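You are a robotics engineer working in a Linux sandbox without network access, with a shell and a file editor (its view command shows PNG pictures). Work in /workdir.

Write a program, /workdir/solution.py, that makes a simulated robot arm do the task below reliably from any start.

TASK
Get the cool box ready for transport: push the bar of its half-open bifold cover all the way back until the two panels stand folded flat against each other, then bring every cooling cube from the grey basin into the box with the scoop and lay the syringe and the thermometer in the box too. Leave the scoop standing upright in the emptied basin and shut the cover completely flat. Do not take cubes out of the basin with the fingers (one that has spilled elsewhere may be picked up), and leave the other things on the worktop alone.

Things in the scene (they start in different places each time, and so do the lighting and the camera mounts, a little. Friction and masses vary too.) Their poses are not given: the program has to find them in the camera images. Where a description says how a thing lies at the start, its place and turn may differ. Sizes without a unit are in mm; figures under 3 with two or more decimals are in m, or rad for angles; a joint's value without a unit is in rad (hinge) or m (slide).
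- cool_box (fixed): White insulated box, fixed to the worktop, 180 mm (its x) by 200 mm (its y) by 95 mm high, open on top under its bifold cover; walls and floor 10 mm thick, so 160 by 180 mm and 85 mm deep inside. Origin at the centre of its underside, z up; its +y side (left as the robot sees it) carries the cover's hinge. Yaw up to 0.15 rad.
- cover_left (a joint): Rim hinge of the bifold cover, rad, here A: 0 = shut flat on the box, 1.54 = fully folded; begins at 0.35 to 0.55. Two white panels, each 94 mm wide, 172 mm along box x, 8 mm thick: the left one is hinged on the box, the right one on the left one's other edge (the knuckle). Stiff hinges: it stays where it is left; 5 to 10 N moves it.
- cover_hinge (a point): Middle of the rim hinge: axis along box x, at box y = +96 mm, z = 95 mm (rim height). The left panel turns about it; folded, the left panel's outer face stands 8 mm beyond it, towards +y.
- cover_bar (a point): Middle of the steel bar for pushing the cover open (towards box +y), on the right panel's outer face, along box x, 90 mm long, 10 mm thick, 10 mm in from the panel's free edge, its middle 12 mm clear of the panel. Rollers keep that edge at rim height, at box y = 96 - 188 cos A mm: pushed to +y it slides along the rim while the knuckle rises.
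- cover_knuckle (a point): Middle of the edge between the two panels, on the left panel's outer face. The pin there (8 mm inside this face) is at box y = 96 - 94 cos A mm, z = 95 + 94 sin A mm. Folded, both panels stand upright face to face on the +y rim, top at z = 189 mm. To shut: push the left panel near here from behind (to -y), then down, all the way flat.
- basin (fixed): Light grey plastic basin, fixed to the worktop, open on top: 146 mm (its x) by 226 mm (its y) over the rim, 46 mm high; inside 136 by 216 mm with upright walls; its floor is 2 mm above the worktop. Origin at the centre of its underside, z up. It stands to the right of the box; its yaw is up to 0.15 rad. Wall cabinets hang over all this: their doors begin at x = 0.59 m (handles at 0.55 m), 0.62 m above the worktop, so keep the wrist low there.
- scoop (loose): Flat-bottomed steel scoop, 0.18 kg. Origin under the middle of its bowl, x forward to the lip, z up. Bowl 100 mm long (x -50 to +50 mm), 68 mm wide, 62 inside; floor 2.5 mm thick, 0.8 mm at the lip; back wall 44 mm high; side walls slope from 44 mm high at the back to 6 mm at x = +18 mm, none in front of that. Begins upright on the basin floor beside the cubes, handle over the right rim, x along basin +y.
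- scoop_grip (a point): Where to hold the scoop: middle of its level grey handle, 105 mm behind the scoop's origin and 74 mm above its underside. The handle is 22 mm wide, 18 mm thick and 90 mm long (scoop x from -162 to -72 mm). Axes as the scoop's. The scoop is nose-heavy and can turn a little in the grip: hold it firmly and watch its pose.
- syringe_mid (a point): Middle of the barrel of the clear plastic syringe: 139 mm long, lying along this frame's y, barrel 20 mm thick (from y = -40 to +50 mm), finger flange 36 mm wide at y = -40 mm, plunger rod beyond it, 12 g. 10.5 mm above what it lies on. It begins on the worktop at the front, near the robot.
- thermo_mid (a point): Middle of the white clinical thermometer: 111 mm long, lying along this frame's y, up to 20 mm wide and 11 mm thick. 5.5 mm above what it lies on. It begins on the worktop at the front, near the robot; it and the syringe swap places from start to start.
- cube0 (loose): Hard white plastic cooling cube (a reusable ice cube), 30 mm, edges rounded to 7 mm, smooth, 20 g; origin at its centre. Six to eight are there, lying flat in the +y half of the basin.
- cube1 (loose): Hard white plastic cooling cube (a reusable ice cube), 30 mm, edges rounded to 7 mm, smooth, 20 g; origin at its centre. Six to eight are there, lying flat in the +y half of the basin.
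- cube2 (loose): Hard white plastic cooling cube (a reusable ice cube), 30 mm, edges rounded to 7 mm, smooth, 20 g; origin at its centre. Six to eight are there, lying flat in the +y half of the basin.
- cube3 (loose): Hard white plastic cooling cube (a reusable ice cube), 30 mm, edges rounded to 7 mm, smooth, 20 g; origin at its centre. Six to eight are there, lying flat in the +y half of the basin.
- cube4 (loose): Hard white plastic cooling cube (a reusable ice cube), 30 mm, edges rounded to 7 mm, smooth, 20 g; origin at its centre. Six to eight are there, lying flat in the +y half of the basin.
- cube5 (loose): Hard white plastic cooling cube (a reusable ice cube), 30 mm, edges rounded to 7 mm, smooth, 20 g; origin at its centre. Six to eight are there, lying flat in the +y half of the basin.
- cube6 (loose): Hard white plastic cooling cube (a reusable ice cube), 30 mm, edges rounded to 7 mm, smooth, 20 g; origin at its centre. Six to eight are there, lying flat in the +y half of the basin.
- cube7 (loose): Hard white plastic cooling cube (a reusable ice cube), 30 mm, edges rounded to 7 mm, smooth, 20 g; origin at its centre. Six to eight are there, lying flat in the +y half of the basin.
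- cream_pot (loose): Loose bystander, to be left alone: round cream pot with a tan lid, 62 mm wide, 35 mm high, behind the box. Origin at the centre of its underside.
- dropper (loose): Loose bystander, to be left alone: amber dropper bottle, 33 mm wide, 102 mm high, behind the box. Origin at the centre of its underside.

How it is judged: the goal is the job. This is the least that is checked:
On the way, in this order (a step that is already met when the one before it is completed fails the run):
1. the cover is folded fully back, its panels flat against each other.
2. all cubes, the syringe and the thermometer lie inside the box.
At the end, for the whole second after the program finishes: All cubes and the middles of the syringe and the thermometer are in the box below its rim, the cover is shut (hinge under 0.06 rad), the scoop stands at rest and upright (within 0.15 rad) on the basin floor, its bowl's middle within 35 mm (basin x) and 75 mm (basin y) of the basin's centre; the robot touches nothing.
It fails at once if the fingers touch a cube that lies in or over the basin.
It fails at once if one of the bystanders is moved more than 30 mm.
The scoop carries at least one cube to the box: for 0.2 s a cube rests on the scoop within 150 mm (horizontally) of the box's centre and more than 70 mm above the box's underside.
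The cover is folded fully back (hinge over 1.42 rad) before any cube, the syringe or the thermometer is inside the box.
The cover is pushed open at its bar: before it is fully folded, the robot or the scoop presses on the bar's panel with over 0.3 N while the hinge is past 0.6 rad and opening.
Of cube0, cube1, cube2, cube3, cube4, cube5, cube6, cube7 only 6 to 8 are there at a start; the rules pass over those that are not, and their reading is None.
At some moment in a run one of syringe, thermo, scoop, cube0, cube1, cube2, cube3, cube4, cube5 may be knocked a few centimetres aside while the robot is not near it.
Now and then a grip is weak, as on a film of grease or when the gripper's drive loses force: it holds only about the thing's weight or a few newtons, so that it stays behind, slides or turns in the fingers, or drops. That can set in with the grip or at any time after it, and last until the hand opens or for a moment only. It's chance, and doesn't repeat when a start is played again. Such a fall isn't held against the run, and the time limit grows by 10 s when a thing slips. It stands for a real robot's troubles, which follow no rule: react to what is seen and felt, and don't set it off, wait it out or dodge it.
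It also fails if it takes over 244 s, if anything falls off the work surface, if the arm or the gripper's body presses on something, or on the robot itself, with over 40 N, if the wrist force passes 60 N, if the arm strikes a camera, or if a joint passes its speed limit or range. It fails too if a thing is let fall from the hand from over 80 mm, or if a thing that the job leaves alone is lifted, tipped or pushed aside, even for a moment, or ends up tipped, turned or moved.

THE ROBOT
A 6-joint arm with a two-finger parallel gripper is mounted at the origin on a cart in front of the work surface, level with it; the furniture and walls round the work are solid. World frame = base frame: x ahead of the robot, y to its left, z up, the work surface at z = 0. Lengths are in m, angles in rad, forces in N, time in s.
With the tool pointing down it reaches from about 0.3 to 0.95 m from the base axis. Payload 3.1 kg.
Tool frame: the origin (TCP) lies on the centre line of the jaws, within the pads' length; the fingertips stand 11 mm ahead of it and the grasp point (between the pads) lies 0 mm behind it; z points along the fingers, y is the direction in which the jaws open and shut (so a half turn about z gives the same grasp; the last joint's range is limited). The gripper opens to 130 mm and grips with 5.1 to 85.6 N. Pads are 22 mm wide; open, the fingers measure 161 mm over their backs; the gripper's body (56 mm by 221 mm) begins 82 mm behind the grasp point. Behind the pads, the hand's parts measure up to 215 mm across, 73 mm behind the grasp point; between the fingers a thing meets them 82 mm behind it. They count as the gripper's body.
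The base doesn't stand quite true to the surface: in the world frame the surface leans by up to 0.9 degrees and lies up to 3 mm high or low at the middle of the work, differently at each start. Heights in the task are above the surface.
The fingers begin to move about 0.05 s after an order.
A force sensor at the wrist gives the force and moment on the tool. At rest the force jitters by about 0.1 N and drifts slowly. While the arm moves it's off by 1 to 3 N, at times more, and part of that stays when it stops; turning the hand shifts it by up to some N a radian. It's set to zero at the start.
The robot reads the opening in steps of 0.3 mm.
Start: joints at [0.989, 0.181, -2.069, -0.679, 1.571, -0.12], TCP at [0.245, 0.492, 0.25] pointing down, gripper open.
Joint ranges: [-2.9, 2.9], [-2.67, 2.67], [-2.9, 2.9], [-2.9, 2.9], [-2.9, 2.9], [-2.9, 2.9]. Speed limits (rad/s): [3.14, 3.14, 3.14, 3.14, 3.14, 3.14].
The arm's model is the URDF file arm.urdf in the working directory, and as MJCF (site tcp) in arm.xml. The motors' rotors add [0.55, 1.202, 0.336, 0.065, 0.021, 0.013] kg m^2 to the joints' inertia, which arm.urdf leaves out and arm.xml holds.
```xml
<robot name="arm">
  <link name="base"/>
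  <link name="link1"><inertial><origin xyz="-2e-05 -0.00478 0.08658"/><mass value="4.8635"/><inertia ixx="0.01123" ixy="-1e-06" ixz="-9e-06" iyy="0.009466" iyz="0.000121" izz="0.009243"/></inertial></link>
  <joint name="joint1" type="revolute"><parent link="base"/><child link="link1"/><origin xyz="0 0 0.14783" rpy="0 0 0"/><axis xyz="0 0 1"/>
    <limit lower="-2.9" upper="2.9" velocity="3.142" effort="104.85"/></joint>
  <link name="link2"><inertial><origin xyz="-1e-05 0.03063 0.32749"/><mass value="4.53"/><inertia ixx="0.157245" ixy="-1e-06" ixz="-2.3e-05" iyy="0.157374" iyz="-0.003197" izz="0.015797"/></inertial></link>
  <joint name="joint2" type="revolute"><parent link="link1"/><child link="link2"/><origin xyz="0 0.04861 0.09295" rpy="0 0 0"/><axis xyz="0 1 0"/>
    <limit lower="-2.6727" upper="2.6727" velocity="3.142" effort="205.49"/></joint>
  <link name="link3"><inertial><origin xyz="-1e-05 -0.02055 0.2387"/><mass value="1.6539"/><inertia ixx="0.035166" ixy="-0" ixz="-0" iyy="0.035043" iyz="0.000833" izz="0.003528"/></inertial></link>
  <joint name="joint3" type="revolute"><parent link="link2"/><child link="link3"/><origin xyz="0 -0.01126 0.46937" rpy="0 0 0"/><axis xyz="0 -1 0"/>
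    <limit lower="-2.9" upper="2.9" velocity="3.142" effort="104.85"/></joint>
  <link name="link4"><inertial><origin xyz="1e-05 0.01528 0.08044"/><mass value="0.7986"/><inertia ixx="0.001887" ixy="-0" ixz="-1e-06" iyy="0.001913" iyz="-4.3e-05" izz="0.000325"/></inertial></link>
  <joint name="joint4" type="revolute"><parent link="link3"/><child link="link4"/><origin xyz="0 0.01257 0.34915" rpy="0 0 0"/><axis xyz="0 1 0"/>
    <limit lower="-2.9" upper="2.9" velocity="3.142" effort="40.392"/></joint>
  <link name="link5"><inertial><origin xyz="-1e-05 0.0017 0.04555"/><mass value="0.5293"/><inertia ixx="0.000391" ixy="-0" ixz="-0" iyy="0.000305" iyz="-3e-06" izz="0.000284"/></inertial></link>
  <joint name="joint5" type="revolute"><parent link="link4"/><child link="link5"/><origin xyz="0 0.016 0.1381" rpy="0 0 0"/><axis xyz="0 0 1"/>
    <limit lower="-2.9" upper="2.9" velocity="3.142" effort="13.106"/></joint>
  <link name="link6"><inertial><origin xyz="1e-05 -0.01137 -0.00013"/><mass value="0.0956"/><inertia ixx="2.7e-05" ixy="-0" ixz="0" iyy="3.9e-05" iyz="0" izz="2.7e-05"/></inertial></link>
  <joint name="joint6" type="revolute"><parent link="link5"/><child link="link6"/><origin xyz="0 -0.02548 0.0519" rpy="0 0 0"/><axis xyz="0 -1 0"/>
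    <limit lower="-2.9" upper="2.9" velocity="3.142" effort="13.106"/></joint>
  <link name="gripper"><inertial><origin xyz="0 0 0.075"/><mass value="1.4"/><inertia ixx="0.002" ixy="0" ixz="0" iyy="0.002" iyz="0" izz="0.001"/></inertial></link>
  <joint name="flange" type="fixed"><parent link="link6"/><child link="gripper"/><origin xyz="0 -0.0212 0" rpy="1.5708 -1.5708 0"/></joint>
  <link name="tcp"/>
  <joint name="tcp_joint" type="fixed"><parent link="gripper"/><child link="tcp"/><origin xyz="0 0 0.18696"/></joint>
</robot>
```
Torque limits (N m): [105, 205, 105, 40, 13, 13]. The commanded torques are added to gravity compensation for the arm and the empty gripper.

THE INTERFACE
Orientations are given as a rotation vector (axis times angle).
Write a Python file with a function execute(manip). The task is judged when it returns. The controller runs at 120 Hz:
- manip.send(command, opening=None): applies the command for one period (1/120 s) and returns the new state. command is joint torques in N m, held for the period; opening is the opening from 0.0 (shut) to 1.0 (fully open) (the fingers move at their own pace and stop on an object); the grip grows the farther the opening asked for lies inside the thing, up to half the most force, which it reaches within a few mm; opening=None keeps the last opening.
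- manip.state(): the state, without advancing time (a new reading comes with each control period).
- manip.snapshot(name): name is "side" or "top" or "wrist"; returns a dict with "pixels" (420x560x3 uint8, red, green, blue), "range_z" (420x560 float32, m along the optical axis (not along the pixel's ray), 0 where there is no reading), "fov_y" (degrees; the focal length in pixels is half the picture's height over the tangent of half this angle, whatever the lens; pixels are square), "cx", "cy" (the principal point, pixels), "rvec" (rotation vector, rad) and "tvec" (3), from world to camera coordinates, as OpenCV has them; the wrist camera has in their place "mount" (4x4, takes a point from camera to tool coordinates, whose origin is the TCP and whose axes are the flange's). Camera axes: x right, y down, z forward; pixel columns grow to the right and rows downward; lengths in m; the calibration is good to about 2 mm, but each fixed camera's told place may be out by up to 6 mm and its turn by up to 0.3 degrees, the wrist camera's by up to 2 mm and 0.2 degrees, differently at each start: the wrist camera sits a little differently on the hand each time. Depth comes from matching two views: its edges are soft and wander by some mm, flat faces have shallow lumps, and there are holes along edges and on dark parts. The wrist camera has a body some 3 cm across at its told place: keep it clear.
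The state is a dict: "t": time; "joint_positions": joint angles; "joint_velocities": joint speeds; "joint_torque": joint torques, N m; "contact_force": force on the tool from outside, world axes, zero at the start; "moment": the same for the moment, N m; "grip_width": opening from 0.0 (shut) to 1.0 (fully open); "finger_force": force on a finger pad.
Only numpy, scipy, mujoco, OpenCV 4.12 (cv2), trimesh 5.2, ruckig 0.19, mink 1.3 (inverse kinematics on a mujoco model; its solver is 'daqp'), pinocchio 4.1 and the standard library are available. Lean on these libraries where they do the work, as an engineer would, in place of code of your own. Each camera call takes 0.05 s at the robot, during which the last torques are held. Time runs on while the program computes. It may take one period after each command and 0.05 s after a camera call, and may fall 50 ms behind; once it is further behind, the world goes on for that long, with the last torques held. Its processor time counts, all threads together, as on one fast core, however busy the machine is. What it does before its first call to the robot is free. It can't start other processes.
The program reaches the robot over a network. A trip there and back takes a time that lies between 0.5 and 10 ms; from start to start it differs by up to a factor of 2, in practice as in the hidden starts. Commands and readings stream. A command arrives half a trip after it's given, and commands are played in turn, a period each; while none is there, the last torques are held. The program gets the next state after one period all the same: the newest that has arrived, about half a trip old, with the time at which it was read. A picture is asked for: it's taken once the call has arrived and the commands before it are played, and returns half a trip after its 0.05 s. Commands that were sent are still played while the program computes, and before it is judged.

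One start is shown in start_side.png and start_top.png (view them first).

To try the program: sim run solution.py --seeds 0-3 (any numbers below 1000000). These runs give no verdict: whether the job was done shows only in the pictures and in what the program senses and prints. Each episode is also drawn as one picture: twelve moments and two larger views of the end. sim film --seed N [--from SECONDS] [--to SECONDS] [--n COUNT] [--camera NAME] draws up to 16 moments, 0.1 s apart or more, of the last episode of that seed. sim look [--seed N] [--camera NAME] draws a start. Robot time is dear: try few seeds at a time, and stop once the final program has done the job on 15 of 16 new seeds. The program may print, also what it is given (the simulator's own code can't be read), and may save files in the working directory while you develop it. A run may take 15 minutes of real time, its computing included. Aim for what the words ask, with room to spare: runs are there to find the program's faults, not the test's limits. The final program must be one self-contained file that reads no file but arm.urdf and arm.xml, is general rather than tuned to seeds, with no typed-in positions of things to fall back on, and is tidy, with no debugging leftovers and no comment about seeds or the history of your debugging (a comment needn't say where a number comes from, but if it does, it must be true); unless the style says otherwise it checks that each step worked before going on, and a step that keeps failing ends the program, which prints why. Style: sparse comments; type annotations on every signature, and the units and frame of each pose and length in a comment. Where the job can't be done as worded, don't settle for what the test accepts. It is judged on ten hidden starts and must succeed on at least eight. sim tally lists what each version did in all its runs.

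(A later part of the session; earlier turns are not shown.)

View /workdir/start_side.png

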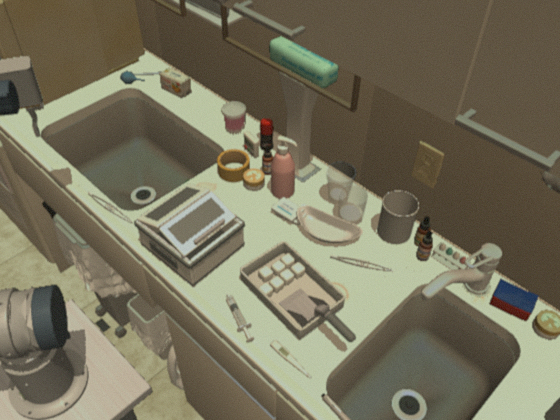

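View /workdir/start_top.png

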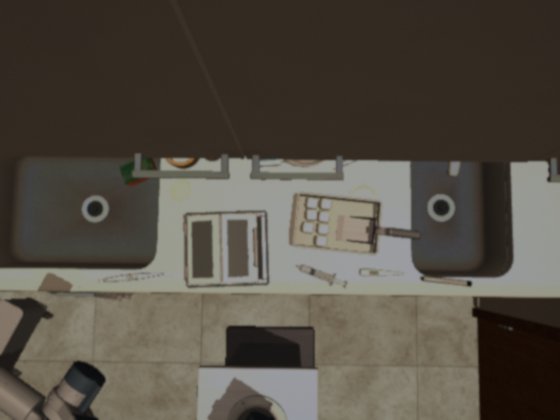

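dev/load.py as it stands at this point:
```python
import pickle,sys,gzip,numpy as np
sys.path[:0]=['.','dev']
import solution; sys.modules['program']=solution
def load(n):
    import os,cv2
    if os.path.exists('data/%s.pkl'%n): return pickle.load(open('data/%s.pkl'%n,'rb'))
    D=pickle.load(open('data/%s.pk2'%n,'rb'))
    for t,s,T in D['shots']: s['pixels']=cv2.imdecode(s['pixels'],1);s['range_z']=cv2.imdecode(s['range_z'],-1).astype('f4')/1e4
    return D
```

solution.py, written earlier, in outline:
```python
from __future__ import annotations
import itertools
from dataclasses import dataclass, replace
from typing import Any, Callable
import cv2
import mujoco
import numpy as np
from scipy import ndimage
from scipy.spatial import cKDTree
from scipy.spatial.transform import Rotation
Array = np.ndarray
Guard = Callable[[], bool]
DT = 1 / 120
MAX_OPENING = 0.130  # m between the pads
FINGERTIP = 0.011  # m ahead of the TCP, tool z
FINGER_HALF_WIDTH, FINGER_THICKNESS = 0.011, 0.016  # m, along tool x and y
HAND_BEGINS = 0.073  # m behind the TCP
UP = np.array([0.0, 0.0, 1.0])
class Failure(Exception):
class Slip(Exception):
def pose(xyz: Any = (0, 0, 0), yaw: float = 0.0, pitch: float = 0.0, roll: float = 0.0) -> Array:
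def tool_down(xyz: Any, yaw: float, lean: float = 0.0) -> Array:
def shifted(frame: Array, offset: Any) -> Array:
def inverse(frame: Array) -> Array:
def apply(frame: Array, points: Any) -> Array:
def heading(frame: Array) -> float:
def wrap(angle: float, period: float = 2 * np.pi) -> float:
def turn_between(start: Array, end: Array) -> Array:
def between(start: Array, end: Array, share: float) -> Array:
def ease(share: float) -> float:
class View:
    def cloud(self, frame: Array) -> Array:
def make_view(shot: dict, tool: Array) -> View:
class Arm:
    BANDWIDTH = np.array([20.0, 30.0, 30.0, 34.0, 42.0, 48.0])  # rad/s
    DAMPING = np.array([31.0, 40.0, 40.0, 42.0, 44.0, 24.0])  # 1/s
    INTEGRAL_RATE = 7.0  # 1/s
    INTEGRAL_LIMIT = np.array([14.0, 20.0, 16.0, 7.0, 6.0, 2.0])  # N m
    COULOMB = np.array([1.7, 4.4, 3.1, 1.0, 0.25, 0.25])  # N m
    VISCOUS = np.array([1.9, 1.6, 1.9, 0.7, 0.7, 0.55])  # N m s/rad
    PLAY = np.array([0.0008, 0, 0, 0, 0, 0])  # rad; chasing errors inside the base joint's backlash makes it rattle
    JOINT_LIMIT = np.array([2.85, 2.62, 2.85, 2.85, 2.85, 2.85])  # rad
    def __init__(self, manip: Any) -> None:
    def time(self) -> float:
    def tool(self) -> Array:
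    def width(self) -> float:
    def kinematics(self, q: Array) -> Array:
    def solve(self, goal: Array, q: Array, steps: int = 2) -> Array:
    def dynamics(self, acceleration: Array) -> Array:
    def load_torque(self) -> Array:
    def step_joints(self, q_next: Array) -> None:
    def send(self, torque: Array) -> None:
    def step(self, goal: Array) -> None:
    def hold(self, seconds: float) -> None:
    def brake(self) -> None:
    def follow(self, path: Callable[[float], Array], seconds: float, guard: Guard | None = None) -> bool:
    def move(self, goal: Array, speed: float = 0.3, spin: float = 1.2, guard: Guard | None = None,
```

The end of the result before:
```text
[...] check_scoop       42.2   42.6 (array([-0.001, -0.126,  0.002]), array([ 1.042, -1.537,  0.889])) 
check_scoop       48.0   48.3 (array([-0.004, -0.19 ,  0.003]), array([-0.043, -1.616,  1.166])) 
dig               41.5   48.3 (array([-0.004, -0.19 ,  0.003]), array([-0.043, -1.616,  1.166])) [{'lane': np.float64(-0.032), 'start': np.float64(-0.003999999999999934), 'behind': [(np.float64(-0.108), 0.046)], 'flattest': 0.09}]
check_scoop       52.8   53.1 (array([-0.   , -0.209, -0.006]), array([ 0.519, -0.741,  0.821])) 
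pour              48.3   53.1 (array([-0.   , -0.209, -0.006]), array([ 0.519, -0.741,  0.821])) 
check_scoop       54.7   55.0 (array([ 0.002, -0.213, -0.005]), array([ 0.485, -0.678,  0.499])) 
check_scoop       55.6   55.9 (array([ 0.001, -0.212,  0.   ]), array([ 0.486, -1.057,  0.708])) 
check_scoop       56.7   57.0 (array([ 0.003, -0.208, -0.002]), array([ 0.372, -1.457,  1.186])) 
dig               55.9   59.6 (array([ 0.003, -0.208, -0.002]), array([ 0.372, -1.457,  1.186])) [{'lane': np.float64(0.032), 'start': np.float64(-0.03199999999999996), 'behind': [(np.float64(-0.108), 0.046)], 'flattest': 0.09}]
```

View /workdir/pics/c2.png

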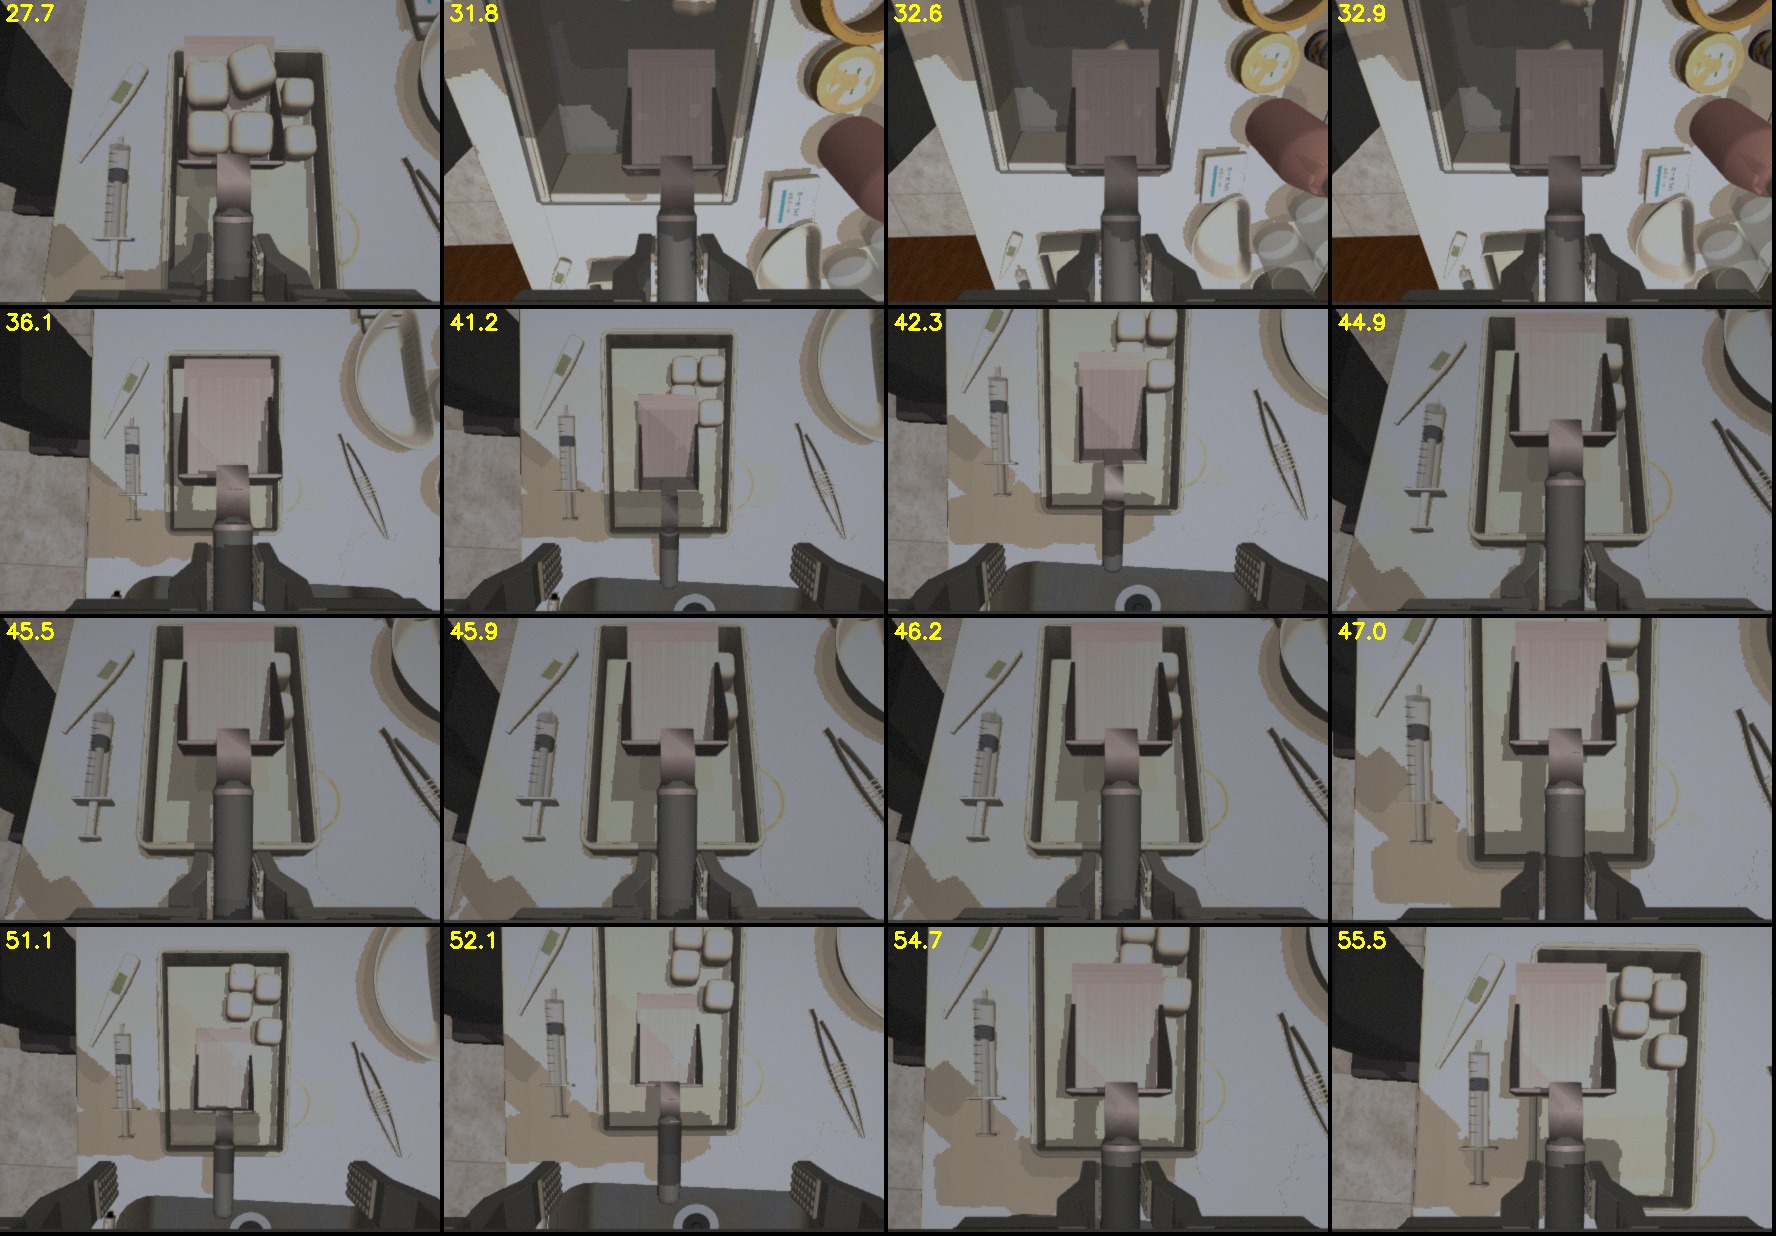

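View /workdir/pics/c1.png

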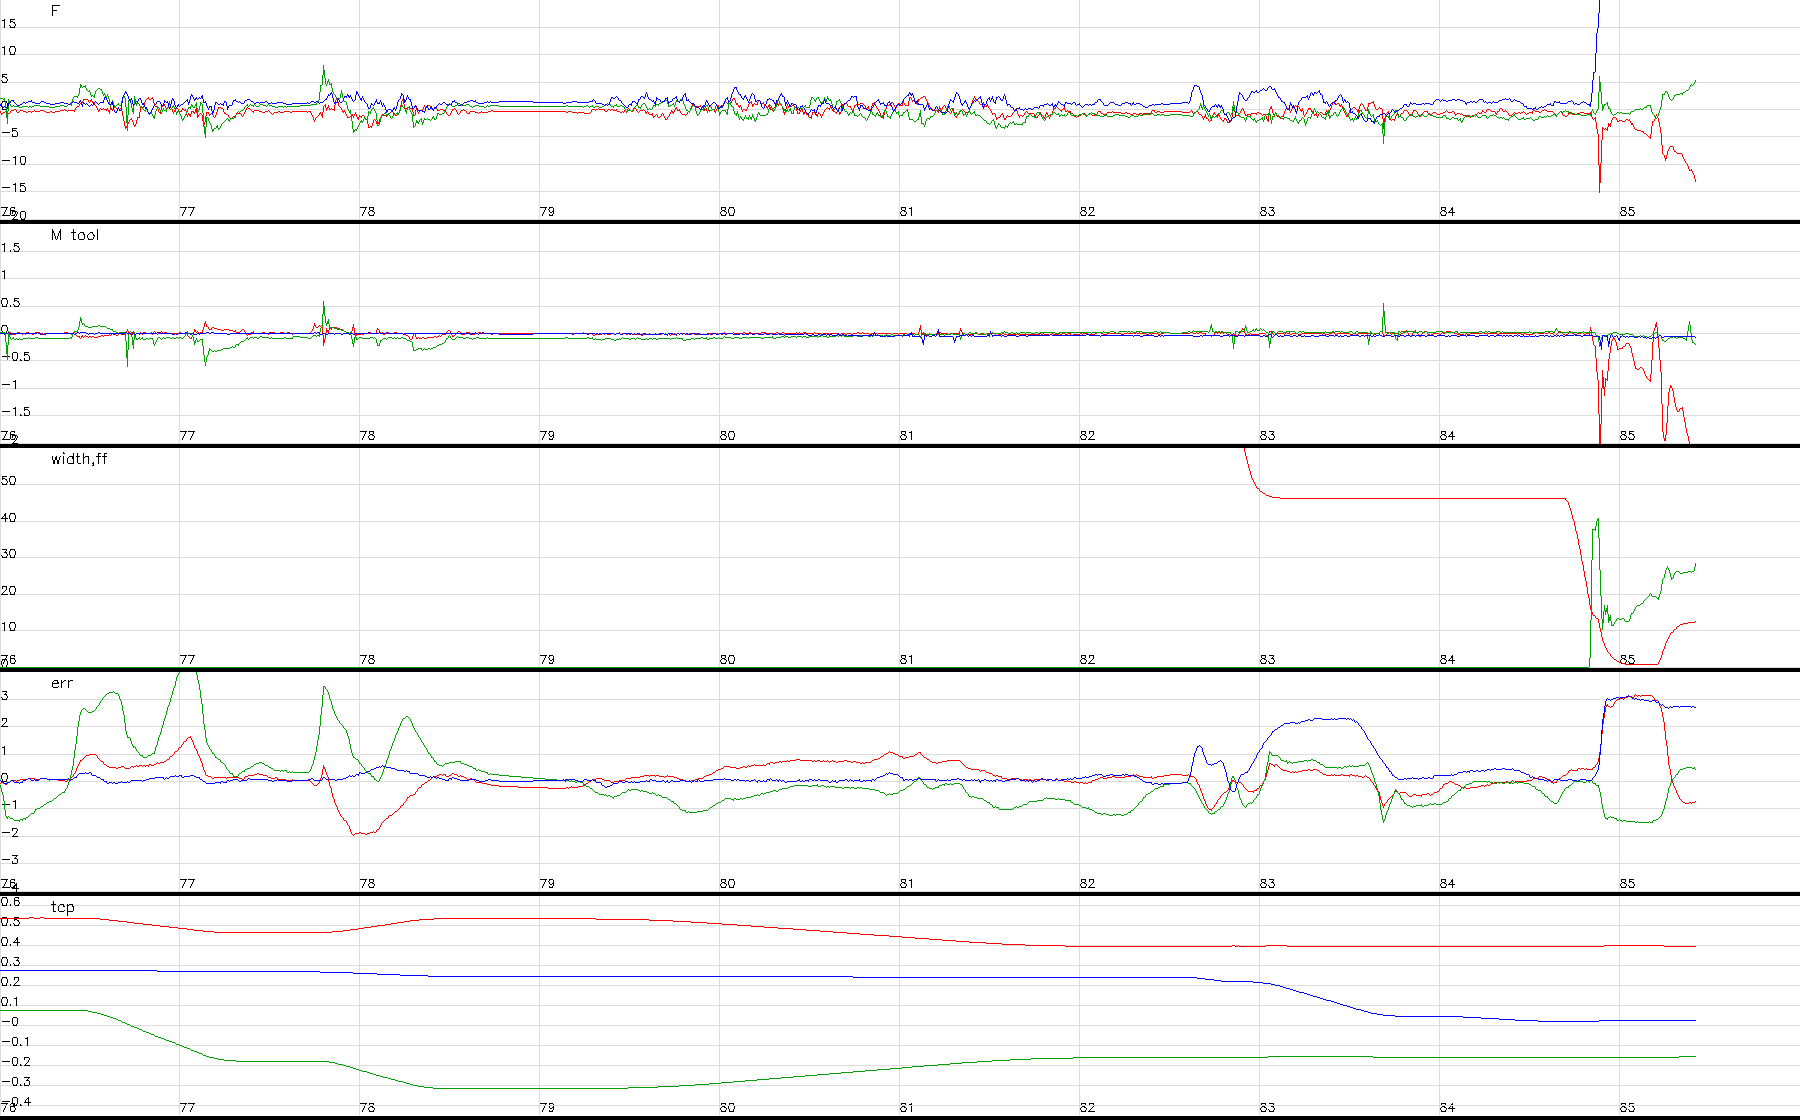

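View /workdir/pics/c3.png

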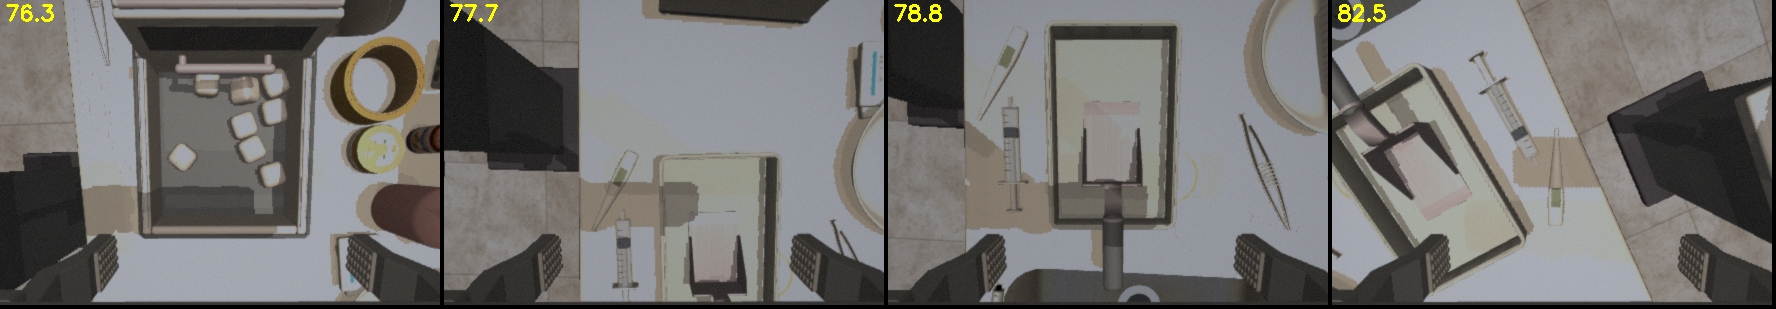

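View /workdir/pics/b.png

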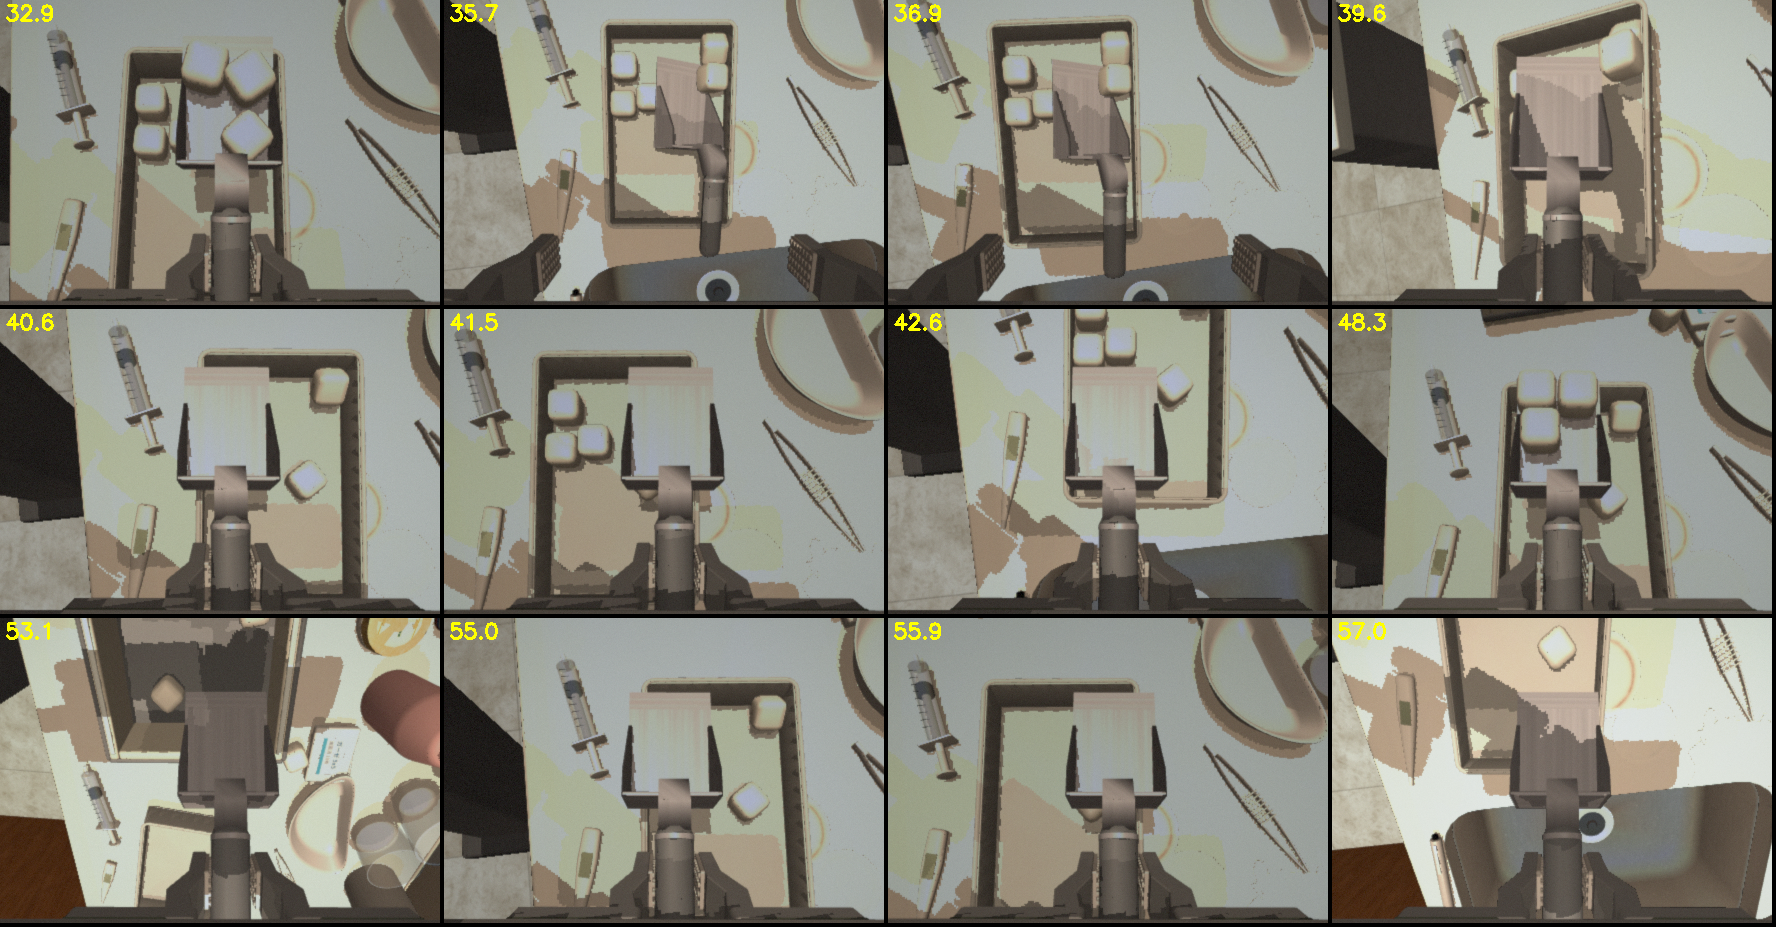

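```bash
cd /workdir; cat > dev/a12.py <<'E'
from load import *;from solution import *
np.set_printoptions(precision=4,suppress=True,linewidth=160)
class M:
    def state(s): return dict(joint_positions=np.zeros(6))
A=Arm(M())
for f in('r77195','r65153','r21206','r15439','r92992','r96664'):
    D=load(f);L=D['log'];W=D['job']['worktop']
    for e in D['ev']:
        if e[0]=='pick' and e[4][0]['name']!='cube':
            i=np.argmin(abs(L[:,0]-(e[2]-.55)));T=inverse(W)@A.kinematics(L[i,9:15]);i2=np.argmin(abs(L[:,0]-e[2]))
            t,s,Tt=max([x for x in D['shots'] if x[0]<e[2]],key=lambda x:x[0]);P=make_view(s,Tt).cloud(W);d=np.linalg.norm(P[:,:2]-T[:2,3],axis=1)
            print(f,e[4][0]['name'],T[:3,3],'table',np.median(P[(d>.02)&(d<.03),2]).round(4),'top',np.percentile(P[d<.005,2],80).round(4),'width',L[i2,7].round(1))
    for e in D['ev']:
        if e[0]=='dig':
            k=(L[:,0]>e[1]+2.5)&(L[:,0]<e[2]);z=[(inverse(D['job']['basin'])@A.kinematics(q)@e[3]@LIP)[:3,3] for q in L[k,9:15][::6]];z=np.array(z);print('   lip z',z[(z[:,1]>.03)&(z[:,1]<.08)&(z[:,2]<.02),2].mean().round(4))
E
python dev/a12.py 2>&1 | grep -v -i warn
```

```text
r77195 thermometer [ 0.3967 -0.1595  0.0122] table 0.0004 top 0.0109 width 0.6
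   lip z -0.0002
   lip z -0.0005
r65153 thermometer [ 0.4247 -0.1176  0.0212] table 0.0001 top 0.011 width 16.3
r65153 syringe [ 0.3892 -0.2347  0.0212] table 0.0011 top 0.0199 width 18.3
   lip z 0.002
   lip z 0.002
r21206 thermometer [ 0.4305 -0.0632  0.0212] table 0.0005 top 0.0117 width 16.6
r21206 syringe [ 0.4388 -0.2465  0.0213] table 0.0002 top 0.0197 width 18.3
   lip z 0.0015
   lip z 0.0019
   lip z 0.0035
r15439 thermometer [ 0.3883 -0.2785  0.0212] table 0.0016 top 0.011 width 16.3
r15439 syringe [ 0.4427 -0.1074  0.0213] table 0.0007 top 0.0206 width 18.6
   lip z 0.0016
   lip z 0.0017
   lip z 0.0027
r92992 thermometer [ 0.4209 -0.0935  0.0213] table 0.0005 top 0.011 width 16.9
r92992 syringe [ 0.3795 -0.2717  0.0212] table 0.0024 top 0.0201 width 18.3
   lip z 0.0019
   lip z 0.0076
r96664 thermometer [ 0.3976 -0.2649  0.0213] table 0.0006 top 0.0108 width 16.9
r96664 syringe [ 0.4168 -0.097   0.0213] table 0.0008 top 0.0207 width 18.3
   lip z 0.0006
   lip z 0.0018
```

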